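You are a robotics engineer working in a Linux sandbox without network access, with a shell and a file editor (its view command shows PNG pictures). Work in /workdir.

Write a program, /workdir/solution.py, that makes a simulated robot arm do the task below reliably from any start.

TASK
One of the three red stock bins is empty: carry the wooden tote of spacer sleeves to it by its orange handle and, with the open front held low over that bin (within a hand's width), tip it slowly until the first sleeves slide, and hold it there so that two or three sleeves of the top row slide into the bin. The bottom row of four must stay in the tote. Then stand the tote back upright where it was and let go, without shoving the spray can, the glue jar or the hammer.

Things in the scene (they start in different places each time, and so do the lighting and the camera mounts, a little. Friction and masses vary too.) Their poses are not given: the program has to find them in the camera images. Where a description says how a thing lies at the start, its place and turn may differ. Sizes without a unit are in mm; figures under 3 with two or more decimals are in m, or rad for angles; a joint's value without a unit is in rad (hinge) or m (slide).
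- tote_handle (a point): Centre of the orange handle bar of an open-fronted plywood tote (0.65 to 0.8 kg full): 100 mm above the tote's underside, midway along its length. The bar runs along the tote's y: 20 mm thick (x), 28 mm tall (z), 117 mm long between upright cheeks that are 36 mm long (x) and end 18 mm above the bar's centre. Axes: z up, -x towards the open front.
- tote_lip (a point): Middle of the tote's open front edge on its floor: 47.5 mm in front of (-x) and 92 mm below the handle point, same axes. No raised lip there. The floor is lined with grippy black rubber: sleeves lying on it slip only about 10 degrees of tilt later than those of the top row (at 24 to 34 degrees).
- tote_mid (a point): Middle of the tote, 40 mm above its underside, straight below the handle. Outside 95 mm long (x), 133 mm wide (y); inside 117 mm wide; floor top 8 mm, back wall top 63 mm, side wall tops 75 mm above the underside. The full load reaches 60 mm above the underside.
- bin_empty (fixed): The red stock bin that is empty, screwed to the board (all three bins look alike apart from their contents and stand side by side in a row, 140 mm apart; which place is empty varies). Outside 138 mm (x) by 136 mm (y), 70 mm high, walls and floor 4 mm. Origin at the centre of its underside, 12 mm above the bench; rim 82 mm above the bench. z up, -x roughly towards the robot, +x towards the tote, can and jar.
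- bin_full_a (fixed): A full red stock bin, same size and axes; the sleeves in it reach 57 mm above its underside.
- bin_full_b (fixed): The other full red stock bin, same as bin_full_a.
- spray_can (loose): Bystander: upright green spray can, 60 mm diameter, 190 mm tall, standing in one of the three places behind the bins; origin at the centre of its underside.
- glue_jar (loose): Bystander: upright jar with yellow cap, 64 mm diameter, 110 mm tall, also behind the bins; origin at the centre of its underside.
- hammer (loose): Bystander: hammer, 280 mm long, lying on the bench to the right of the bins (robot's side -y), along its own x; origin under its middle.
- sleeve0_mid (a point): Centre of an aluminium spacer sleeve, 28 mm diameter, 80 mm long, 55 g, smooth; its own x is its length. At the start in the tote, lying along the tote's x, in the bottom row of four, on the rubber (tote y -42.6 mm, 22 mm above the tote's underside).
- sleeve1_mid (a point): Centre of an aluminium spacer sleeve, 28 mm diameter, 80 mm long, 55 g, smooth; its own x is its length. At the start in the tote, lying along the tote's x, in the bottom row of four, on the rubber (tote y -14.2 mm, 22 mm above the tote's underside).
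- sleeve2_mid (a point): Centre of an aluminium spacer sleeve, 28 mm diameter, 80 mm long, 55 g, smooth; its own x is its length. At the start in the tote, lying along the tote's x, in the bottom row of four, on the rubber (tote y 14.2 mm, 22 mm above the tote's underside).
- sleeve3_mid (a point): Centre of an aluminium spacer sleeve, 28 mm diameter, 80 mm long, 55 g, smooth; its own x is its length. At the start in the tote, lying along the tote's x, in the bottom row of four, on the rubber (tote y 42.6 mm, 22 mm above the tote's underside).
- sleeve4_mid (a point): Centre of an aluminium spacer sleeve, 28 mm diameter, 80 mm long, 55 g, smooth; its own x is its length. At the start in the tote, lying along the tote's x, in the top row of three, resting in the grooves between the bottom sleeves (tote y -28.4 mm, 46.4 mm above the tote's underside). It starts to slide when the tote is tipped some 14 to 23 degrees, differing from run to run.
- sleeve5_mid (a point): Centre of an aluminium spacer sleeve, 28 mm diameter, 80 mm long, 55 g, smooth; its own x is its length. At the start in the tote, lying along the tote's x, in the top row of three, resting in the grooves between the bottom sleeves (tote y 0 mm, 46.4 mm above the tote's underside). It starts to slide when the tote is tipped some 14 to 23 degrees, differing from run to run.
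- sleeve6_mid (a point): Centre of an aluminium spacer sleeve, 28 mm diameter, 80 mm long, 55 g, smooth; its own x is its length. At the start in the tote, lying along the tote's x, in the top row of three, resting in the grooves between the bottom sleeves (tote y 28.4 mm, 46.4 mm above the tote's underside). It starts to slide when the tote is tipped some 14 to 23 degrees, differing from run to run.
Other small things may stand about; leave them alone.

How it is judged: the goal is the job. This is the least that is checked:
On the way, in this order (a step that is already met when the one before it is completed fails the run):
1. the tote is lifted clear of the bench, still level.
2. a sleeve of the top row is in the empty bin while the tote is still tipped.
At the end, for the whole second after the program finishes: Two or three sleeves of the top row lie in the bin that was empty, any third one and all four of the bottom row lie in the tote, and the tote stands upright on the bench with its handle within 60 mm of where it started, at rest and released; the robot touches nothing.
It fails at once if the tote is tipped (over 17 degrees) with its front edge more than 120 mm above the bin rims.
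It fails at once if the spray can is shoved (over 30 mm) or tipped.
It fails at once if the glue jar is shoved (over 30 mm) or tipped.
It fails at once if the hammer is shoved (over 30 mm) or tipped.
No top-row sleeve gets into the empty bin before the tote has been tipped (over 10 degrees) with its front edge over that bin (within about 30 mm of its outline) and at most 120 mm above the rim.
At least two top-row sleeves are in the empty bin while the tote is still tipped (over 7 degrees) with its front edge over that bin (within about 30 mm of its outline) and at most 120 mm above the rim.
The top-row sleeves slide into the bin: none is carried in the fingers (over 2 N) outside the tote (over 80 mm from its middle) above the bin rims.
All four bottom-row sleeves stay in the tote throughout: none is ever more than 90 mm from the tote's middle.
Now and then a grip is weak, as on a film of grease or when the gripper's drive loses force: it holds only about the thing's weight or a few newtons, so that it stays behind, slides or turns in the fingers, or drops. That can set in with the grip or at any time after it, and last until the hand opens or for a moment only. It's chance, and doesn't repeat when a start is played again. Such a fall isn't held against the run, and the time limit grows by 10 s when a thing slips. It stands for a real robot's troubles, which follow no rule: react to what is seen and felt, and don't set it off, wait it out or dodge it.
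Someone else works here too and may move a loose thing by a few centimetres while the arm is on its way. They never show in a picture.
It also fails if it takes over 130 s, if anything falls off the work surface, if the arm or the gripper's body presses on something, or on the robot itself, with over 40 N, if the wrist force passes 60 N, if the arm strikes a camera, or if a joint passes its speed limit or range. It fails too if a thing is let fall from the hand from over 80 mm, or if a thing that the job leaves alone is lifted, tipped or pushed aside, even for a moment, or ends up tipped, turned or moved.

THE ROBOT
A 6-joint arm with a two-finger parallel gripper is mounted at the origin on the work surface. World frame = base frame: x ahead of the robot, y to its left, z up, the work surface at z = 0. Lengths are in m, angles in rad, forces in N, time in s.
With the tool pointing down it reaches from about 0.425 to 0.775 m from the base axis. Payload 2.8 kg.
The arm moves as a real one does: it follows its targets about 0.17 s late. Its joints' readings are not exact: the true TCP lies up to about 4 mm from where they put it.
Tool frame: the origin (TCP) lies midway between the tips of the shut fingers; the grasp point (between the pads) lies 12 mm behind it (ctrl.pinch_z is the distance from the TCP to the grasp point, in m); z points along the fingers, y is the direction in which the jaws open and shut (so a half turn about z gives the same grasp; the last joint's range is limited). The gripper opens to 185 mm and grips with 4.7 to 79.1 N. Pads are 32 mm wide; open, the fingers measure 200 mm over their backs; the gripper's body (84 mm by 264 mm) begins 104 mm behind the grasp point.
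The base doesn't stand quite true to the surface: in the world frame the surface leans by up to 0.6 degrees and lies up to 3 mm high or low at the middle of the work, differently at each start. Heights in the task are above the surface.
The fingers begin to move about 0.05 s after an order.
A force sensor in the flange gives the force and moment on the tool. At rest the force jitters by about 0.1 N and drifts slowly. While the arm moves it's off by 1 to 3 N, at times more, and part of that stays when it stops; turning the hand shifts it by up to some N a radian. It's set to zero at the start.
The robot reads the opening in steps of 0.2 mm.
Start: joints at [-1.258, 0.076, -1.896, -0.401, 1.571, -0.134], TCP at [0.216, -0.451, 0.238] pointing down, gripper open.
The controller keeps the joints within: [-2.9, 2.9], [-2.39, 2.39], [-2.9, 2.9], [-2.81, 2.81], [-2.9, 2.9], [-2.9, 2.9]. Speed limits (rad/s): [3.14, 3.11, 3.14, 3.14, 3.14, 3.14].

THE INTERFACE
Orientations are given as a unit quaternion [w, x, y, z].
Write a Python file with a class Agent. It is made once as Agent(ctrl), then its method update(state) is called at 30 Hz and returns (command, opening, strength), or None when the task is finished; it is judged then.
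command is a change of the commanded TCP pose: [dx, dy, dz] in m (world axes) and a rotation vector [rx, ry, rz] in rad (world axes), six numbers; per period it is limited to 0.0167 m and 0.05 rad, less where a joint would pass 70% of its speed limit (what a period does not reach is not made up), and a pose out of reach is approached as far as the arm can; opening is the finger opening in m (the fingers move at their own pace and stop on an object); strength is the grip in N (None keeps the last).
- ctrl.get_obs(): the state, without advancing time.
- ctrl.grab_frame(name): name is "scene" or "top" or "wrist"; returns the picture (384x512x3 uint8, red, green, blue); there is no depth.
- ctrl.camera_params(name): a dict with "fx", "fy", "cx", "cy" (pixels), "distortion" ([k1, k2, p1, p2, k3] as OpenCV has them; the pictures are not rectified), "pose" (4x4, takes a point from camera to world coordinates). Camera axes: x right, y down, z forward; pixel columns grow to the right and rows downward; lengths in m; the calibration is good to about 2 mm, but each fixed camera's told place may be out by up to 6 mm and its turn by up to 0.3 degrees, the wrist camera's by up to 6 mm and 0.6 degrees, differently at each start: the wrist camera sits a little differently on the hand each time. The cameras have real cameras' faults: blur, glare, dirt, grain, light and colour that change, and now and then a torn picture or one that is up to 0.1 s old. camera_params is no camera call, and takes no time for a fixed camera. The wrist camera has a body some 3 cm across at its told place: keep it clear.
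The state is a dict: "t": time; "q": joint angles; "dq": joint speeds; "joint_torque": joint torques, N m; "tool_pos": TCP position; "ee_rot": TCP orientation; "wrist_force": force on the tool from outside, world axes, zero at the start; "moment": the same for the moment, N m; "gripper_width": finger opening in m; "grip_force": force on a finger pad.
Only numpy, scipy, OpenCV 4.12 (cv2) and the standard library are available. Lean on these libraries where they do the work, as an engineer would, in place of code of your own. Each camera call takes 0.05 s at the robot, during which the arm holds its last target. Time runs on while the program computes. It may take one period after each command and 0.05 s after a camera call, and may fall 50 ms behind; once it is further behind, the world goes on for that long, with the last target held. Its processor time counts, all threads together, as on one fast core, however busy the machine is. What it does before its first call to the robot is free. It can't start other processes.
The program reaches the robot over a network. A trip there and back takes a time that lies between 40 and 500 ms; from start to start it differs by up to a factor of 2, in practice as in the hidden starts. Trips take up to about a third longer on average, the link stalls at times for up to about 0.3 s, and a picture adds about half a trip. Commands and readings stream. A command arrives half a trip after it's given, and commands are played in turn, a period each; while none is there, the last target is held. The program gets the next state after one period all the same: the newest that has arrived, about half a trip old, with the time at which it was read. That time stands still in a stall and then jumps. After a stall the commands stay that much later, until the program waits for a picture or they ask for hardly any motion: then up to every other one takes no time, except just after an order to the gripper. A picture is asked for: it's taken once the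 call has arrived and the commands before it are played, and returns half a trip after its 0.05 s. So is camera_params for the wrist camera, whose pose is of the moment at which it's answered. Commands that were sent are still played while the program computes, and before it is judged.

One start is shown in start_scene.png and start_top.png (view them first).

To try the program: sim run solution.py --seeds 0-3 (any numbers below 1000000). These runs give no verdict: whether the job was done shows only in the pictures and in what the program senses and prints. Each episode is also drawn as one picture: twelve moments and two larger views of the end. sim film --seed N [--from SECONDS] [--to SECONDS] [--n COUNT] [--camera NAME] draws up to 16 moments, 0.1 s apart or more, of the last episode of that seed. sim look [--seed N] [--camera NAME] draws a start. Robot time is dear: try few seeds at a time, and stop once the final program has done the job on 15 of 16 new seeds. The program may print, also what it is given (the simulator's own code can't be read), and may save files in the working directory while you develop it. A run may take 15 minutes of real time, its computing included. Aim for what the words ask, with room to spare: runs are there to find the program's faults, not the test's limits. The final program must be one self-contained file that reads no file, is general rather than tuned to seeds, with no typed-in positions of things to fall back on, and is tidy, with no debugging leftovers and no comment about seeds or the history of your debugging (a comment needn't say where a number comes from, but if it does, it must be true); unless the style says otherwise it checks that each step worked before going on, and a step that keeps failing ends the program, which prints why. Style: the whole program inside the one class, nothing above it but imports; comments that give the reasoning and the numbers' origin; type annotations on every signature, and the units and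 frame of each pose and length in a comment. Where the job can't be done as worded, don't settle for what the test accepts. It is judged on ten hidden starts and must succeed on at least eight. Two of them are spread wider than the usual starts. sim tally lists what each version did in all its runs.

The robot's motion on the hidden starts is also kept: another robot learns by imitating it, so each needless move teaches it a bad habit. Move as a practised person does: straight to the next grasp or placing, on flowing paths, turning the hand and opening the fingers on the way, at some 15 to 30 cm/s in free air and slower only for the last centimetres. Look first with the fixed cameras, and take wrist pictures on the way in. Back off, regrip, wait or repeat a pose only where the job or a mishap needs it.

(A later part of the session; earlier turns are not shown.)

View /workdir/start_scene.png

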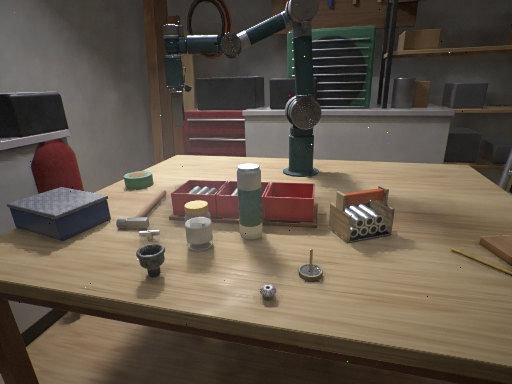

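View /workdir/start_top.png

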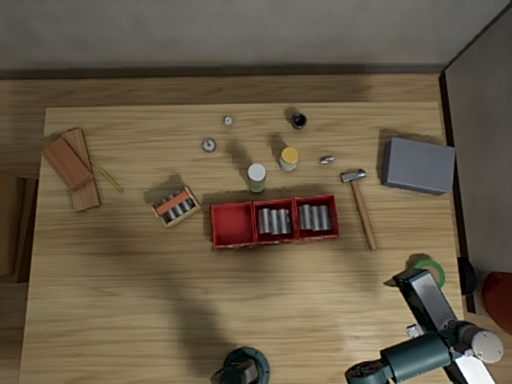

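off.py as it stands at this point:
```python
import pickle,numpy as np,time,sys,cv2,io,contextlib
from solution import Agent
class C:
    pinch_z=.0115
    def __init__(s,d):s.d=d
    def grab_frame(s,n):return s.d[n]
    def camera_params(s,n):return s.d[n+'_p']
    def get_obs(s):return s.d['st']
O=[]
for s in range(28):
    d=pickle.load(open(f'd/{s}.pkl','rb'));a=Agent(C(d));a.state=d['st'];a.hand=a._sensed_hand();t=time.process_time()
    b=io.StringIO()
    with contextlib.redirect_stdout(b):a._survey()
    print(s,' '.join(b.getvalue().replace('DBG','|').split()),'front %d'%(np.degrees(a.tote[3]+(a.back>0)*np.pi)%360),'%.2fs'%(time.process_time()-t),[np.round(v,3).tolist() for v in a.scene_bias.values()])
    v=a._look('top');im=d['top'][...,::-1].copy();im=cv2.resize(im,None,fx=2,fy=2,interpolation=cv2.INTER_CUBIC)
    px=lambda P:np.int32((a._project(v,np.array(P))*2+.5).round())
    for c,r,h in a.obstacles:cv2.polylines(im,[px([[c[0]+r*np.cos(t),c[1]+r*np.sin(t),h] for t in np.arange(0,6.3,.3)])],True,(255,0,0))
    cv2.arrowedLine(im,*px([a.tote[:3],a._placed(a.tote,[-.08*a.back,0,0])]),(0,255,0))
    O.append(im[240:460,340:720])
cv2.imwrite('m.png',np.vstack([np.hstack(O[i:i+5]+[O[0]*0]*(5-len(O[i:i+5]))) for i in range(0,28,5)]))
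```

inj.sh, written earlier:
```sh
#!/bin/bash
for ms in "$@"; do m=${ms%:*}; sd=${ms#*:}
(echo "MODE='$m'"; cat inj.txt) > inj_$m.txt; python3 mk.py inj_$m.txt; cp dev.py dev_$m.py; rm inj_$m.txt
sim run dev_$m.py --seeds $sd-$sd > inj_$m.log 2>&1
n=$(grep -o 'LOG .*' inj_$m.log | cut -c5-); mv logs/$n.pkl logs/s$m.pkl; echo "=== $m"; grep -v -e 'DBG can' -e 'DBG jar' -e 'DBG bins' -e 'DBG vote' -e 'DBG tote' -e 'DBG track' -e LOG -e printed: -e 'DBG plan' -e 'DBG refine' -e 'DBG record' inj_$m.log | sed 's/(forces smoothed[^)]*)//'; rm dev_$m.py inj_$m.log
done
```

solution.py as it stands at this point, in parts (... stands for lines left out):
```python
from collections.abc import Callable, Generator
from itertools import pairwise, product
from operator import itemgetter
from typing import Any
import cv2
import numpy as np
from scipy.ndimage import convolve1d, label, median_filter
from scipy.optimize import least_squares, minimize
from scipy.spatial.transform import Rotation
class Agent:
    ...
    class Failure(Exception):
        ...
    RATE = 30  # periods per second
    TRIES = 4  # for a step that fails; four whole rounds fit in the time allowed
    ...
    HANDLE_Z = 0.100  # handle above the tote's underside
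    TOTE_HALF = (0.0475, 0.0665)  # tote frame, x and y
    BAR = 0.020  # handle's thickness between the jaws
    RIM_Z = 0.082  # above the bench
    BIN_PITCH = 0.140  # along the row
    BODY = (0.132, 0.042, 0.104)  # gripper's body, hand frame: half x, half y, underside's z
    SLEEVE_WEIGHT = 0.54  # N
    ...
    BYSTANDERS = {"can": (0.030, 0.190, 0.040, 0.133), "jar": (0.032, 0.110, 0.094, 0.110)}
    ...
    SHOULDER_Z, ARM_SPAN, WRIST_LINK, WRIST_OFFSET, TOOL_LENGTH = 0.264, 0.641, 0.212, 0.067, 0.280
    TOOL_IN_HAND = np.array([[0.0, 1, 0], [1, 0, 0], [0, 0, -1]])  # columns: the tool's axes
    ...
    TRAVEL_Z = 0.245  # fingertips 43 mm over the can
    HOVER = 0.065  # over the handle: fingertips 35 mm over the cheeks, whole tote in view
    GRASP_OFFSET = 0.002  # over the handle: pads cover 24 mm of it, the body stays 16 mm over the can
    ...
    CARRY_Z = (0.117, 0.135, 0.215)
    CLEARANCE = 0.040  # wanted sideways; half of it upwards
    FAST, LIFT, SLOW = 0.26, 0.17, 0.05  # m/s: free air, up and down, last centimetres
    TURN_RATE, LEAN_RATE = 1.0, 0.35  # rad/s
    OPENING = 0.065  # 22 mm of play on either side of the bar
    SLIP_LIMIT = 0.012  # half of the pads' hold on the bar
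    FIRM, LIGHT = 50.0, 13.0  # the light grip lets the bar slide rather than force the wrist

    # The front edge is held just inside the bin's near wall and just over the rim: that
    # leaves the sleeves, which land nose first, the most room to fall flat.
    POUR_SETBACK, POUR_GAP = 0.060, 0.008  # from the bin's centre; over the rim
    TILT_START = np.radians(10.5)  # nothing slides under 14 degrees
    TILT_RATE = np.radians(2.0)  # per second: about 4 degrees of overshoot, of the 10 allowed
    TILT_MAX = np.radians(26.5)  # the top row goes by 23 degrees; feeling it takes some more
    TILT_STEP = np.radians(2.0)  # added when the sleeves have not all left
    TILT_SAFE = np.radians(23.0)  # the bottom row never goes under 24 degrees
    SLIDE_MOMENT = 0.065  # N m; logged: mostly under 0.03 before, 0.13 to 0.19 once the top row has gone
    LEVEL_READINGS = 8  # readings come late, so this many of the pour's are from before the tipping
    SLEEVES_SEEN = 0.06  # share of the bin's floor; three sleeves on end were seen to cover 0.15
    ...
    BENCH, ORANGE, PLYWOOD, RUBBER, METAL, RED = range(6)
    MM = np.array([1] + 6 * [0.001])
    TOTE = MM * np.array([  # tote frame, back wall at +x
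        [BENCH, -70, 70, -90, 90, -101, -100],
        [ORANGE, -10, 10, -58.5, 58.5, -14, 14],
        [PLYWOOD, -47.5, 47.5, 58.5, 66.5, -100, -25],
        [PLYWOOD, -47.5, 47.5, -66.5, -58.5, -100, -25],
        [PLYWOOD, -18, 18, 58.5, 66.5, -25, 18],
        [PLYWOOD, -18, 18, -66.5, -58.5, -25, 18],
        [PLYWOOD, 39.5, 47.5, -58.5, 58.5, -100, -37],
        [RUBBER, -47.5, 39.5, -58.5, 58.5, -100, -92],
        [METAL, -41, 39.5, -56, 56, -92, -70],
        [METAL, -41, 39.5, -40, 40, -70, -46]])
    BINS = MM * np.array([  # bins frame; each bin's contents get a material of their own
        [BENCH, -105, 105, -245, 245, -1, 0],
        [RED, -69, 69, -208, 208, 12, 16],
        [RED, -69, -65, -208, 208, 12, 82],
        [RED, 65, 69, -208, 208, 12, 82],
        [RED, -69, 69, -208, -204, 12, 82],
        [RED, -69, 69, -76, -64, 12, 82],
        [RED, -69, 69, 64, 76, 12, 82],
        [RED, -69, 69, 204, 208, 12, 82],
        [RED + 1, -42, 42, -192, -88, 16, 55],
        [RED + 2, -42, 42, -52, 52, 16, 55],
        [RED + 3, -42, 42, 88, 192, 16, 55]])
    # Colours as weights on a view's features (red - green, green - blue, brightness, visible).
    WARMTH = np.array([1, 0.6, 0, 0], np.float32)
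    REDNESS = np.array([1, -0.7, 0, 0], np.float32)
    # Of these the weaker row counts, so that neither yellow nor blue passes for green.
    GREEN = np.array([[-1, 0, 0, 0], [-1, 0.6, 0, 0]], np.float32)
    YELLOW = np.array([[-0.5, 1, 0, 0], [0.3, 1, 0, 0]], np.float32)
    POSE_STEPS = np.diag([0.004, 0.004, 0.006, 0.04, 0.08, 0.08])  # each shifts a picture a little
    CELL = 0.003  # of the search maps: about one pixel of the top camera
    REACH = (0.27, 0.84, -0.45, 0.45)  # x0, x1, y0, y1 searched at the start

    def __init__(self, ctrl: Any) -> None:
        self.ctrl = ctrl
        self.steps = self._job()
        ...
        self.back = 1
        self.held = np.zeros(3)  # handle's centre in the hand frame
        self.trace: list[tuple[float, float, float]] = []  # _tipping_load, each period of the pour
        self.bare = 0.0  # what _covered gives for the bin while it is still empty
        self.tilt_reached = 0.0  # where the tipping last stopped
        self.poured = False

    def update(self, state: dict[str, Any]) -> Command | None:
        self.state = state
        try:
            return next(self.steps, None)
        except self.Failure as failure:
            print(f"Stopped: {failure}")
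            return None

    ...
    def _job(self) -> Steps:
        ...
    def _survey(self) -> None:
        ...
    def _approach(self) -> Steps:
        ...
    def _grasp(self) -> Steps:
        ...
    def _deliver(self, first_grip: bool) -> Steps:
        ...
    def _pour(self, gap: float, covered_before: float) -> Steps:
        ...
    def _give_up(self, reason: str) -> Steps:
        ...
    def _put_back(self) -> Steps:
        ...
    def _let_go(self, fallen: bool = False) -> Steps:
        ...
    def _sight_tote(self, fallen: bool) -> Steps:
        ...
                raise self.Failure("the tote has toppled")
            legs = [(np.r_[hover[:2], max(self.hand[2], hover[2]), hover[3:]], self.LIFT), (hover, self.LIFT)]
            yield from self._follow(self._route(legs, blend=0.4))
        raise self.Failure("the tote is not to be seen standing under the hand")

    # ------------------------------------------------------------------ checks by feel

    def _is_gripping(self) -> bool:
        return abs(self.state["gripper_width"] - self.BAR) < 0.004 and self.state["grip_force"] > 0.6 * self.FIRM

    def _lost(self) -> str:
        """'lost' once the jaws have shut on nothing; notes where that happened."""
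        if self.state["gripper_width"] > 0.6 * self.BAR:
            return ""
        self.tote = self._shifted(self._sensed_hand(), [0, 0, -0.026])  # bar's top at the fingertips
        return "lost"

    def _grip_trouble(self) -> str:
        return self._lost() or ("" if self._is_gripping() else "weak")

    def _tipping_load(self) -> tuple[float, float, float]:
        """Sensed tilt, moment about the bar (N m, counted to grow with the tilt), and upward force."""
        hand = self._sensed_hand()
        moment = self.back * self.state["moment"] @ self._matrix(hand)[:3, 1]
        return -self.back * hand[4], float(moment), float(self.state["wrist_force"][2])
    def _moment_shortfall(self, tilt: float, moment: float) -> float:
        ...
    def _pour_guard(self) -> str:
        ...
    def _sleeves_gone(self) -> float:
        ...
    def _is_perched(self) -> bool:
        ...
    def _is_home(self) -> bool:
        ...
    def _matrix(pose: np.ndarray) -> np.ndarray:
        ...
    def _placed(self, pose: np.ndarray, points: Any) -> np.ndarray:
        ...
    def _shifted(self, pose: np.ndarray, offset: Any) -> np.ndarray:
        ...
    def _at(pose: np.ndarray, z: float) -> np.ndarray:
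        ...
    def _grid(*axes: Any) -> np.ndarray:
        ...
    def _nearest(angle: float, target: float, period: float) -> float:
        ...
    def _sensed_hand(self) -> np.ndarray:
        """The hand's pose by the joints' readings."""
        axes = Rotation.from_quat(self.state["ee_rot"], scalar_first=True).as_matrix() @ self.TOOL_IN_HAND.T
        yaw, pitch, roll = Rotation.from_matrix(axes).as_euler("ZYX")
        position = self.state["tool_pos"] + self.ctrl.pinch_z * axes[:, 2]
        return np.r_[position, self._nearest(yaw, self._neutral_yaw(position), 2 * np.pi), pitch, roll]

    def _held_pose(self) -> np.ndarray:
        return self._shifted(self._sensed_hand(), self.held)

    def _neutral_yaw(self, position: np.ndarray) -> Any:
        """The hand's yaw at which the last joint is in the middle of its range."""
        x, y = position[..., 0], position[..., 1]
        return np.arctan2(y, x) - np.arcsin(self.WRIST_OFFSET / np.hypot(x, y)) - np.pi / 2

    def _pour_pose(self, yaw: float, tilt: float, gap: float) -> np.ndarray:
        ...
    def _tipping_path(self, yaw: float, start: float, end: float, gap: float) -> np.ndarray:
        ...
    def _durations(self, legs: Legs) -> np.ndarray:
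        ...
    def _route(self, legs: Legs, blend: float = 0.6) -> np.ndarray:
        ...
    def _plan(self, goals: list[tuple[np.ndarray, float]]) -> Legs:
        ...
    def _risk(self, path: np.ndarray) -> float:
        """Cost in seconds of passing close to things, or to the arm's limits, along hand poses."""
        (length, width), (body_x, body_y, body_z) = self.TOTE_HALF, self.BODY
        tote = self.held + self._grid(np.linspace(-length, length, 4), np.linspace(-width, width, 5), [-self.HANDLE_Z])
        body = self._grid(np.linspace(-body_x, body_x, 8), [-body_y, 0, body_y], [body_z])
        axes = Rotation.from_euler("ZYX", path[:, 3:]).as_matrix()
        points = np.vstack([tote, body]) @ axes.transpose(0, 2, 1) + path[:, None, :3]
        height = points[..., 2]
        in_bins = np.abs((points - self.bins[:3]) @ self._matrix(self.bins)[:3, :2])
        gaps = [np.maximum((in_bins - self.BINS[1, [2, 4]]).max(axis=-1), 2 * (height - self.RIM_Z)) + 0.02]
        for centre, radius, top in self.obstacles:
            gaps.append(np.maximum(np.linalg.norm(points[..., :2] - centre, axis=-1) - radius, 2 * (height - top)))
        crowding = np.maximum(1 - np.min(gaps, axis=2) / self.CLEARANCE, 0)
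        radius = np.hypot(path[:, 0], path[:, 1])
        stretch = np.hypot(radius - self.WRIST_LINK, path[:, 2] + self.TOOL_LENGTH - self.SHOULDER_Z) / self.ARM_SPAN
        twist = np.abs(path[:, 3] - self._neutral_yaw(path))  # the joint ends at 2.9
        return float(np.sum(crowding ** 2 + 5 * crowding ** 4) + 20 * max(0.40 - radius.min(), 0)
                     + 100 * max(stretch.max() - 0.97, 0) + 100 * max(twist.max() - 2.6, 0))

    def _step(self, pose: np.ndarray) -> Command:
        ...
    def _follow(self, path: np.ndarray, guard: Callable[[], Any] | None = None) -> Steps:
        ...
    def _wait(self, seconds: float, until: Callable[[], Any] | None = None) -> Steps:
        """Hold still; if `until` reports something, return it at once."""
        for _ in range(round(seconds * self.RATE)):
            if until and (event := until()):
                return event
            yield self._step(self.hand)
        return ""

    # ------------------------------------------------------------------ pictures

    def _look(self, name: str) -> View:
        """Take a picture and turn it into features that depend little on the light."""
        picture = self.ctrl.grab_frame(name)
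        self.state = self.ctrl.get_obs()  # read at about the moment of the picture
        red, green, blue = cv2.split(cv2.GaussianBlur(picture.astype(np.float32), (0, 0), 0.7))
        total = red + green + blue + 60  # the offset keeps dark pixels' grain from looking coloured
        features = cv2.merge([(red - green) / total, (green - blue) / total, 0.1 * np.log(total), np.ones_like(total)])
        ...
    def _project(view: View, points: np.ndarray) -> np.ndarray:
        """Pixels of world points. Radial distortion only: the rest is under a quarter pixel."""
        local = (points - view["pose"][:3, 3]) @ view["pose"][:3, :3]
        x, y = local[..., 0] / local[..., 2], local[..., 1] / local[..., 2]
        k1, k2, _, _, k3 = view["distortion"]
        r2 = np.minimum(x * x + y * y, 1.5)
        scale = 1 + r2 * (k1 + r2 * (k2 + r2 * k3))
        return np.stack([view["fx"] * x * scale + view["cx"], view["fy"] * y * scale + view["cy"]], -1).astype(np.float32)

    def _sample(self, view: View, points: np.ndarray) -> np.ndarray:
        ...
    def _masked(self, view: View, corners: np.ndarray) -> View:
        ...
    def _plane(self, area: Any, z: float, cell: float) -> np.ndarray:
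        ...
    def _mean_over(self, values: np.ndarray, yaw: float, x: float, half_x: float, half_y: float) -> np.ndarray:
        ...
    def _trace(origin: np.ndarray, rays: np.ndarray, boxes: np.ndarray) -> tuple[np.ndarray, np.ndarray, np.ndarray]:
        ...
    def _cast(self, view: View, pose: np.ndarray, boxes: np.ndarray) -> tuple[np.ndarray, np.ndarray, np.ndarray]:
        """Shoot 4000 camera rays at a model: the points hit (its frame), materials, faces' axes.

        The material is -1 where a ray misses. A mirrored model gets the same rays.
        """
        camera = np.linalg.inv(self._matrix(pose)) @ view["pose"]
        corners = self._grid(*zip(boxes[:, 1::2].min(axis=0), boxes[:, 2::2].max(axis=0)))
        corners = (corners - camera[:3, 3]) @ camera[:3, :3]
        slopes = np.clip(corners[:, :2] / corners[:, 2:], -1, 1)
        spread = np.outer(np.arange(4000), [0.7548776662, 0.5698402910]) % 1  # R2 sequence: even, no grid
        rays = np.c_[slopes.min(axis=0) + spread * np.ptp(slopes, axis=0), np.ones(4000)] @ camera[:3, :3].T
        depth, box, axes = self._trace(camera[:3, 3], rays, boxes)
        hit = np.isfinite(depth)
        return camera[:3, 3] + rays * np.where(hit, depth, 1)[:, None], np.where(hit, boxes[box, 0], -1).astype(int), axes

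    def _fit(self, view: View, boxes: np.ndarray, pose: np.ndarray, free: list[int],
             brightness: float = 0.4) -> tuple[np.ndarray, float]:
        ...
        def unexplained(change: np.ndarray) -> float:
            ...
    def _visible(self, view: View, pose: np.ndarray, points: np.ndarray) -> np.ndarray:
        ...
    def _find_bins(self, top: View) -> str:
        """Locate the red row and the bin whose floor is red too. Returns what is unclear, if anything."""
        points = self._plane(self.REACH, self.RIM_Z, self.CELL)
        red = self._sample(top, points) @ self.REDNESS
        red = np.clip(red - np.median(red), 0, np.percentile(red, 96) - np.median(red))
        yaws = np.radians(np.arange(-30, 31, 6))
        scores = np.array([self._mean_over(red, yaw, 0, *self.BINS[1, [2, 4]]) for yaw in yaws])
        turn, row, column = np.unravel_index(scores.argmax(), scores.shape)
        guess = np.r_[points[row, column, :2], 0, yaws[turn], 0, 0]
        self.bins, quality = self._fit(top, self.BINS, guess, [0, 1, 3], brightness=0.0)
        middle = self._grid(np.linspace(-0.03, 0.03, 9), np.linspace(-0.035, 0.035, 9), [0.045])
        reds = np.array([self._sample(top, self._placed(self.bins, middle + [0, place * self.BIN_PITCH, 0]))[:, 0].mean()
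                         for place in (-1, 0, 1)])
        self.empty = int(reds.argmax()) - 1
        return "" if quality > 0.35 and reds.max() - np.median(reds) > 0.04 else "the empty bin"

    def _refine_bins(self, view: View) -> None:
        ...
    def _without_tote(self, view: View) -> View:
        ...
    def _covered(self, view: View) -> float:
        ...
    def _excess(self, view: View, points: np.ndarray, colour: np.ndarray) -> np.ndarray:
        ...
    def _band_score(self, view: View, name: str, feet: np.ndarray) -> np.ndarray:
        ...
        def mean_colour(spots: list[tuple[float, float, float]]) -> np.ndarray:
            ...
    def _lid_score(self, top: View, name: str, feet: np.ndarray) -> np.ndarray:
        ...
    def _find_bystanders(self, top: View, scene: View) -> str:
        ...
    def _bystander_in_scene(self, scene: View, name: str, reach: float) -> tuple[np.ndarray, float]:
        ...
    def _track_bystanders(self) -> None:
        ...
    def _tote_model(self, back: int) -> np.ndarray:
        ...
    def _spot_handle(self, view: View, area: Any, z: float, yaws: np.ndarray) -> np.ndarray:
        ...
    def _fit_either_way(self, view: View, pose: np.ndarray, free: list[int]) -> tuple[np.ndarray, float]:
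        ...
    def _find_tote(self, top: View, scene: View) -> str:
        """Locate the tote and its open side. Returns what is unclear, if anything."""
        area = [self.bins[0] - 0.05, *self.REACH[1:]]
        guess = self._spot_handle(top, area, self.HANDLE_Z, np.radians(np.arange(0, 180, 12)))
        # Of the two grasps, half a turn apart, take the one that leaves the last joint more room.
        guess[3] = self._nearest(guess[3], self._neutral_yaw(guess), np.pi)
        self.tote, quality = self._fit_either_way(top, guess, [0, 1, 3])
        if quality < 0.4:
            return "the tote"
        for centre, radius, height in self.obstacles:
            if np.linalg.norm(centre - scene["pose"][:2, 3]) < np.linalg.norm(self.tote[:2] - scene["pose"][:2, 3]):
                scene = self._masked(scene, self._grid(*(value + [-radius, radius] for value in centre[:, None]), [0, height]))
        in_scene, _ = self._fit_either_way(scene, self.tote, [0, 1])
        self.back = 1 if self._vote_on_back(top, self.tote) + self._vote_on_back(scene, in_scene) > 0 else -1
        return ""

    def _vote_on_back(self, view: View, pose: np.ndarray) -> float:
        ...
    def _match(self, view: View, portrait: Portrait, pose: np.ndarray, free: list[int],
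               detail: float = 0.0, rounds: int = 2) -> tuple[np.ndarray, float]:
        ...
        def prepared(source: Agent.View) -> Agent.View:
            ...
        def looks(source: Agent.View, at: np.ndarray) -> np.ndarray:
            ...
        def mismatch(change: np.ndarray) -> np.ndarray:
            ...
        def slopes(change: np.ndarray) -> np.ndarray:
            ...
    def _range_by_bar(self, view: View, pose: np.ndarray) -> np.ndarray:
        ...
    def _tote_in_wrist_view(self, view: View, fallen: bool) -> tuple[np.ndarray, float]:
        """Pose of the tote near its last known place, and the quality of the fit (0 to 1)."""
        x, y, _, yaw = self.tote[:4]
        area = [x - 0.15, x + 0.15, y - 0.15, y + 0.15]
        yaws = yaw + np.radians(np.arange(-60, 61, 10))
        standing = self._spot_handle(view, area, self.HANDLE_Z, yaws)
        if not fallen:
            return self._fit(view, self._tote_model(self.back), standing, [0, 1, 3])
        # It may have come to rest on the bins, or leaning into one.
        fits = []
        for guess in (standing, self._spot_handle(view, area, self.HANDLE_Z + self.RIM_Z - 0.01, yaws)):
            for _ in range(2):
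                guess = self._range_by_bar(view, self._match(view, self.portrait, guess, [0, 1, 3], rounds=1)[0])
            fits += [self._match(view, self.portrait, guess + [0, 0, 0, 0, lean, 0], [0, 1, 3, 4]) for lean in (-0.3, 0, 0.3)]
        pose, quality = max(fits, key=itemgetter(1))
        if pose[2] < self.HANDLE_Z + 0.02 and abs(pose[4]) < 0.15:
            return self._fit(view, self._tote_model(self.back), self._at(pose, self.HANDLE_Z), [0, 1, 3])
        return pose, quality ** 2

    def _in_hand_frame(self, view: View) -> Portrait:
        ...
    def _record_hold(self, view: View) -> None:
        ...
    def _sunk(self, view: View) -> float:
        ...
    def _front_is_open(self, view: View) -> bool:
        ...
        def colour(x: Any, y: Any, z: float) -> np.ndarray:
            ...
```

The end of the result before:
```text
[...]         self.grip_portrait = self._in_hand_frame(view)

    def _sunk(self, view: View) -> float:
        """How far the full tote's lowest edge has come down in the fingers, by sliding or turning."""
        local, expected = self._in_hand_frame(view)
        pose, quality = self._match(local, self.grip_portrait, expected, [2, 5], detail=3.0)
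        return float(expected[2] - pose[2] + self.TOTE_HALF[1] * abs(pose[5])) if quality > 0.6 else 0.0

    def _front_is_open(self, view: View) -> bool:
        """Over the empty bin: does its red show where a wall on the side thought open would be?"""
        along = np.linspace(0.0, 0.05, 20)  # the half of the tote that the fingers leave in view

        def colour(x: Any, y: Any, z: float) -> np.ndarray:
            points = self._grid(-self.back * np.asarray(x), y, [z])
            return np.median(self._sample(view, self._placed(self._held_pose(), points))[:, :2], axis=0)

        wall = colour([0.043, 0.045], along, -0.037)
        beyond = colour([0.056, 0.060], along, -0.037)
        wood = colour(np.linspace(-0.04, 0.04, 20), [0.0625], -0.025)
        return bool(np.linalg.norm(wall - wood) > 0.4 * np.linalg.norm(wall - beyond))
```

```bash
cd /workdir; python3 - <<'E'
exec(open('ed.py').read())
rep('''        return np.stack([view["fx"] * x * scale + view["cx"], view["fy"] * y * scale + view["cy"]], -1).astype(np.float32)''','''        return np.stack([view["fx"] * x * scale + view["cx"], view["fy"] * y * scale + view["cy"]], -1, dtype="f4")''')
rep("Radial distortion only: the rest is under a quarter pixel.","Radial distortion only: the rest comes to a fraction of a pixel.")
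rep('''        return camera[:3, 3] + rays * np.where(hit, depth, 1)[:, None], np.where(hit, boxes[box, 0], -1).astype(int), axes''','''        materials = np.where(hit, boxes[box, 0], -1).astype(int)
        return camera[:3, 3] + rays * np.where(hit, depth, 1)[:, None], materials, axes''')
rep('''        reds = np.array([self._sample(top, self._placed(self.bins, middle + [0, place * self.BIN_PITCH, 0]))[:, 0].mean()
                         for place in (-1, 0, 1)])''','''        middles = [self._placed(self.bins, middle + [0, place * self.BIN_PITCH, 0]) for place in (-1, 0, 1)]
        reds = self._sample(top, np.array(middles))[..., 0].mean(axis=1)''')
rep('''        for centre, radius, height in self.obstacles:
            if np.linalg.norm(centre - scene["pose"][:2, 3]) < np.linalg.norm(self.tote[:2] - scene["pose"][:2, 3]):
                scene = self._masked(scene, self._grid(*(value + [-radius, radius] for value in centre[:, None]), [0, height]))
''','''        eye = scene["pose"][:2, 3]
        for centre, radius, height in self.obstacles:
            if np.linalg.norm(centre - eye) < np.linalg.norm(self.tote[:2] - eye):  # it may hide part of the tote
                box = self._grid([-radius, radius], [-radius, radius], [0, height])
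                scene = self._masked(scene, box + [*centre, 0])
''')
rep('''            fits += [self._match(view, self.portrait, guess + [0, 0, 0, 0, lean, 0], [0, 1, 3, 4]) for lean in (-0.3, 0, 0.3)]''','''            for lean in (-0.3, 0, 0.3):
                fits.append(self._match(view, self.portrait, guess + [0, 0, 0, 0, lean, 0], [0, 1, 3, 4]))''')
rep("        return pose, quality ** 2","        return pose, quality ** 2  # as a share of the variance, like _fit's")
rep("about 4 degrees of overshoot, of the 10 allowed","some 3 to 4 degrees of overshoot, of the 10 allowed")
rep("    def _held_pose(self) -> np.ndarray:\n",'    def _held_pose(self) -> np.ndarray:\n        """The gripped tote\'s pose in the world."""\n')
rep("    def _is_gripping(self) -> bool:\n",'    def _is_gripping(self) -> bool:\n        """Do the jaws stand at the bar\'s thickness and press with most of the force asked for?"""\n')
rep("    def _grip_trouble(self) -> str:\n",'    def _grip_trouble(self) -> str:\n        """\'lost\', \'weak\', or nothing while the grip is sound."""\n')
rep("    def update(self, state: dict[str, Any]) -> Command | None:\n",'    def update(self, state: dict[str, Any]) -> Command | None:\n        """The next period\'s command, or None when the job is over."""\n')
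rep("        gaps = [np.maximum((in_bins","        # Each gap is sideways or twice the height, whichever is more. The bins stay put, so 20 mm less will do.\n        gaps = [np.maximum((in_bins")
rep("        return float(np.sum(crowding","        # The weights are by choice: a touch or a limit outweighs any detour.\n        return float(np.sum(crowding")
rep("    POSE_STEPS = np.diag([0.004, 0.004, 0.006, 0.04, 0.08, 0.08])  # each shifts a picture a little","    POSE_STEPS = np.diag([0.004, 0.004, 0.006, 0.04, 0.08, 0.08])  # the fits' scale for each entry of a pose")
rep("    # ------------------------------------------------------------------ pictures\n","    # ------------------------------------------------------------------ pictures\n    # The least qualities asked of fits and matches lie well under those logged for correct ones.\n")
save()
E
awk 'length>120{print FNR": "length}' solution.py; python3 - <<'E'
import ast
t=ast.parse(open('/workdir/solution.py').read())
for n in ast.walk(t):
    if isinstance(n,ast.Lambda):print('lambda',n.lineno)
    if isinstance(n,ast.FunctionDef) and (n.returns is None or any(a.annotation is None and a.arg!='self' for a in n.args.args)):print(n.name)
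print([type(n).__name__ for n in t.body])
E
OMP_NUM_THREADS=1 python3 off.py | cut -c1-20 | tr '\n' ' '; ./inj.sh arrive:25 behind:29
```

```text
['ImportFrom', 'ImportFrom', 'ImportFrom', 'ImportFrom', 'Import', 'Import', 'ImportFrom', 'ImportFrom', 'ImportFrom', 'ClassDef']
0  front 166 1.26s [ 1  front 216 1.20s [ 2  front 219 1.13s [ 3  front 70 0.95s [[ 4  front 270 1.21s [ 5  front 257 1.27s [ 6  front 178 1.18s [ 7  front 345 1.18s [ 8  front 88 1.20s [[ 9  front 280 1.26s [ 10  front 178 1.16s  11  front 210 1.16s  12  front 323 1.18s  13  front 352 1.28s  14  front 278 1.29s  15  front 282 1.42s  16  front 202 1.27s  17  front 282 1.23s  18  front 205 1.20s  19  front 342 1.16s  20  front 56 1.16s [ 21  front 138 1.25s  22  front 151 1.24s  23  front 180 1.18s  24  front 86 1.14s [ 25  front 11 1.14s [ 26  front 272 1.19s  27  front 259 1.14s  === arrive
seed 25: ran (36.08 s, 1.12 s of it while the program computed)
  peaks : {'wrist_N': 20.09, 'joint_speed': 0.27}
    Grip lost at 11.6 s: looking for the tote.
    Held at 20.6 degrees: about 2.8 sleeves lighter, 35% of the bin's floor covered (bare: 0%).
    Done: sleeves poured, tote back in its place.
seed 25 drawn, picture: /workdir/pics/film_63_25.png
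1 run
=== behind
seed 29: ran (27.3 s, 0.47 s of it while the program computed)
  peaks : {'wrist_N': 31.62, 'joint_speed': 0.34}
    Held at 24.1 degrees: about 2.9 sleeves lighter, 54% of the bin's floor covered (bare: 4%).
    Done: sleeves poured, tote back in its place.
seed 29 drawn, picture: /workdir/pics/film_64_29.png
1 run
```

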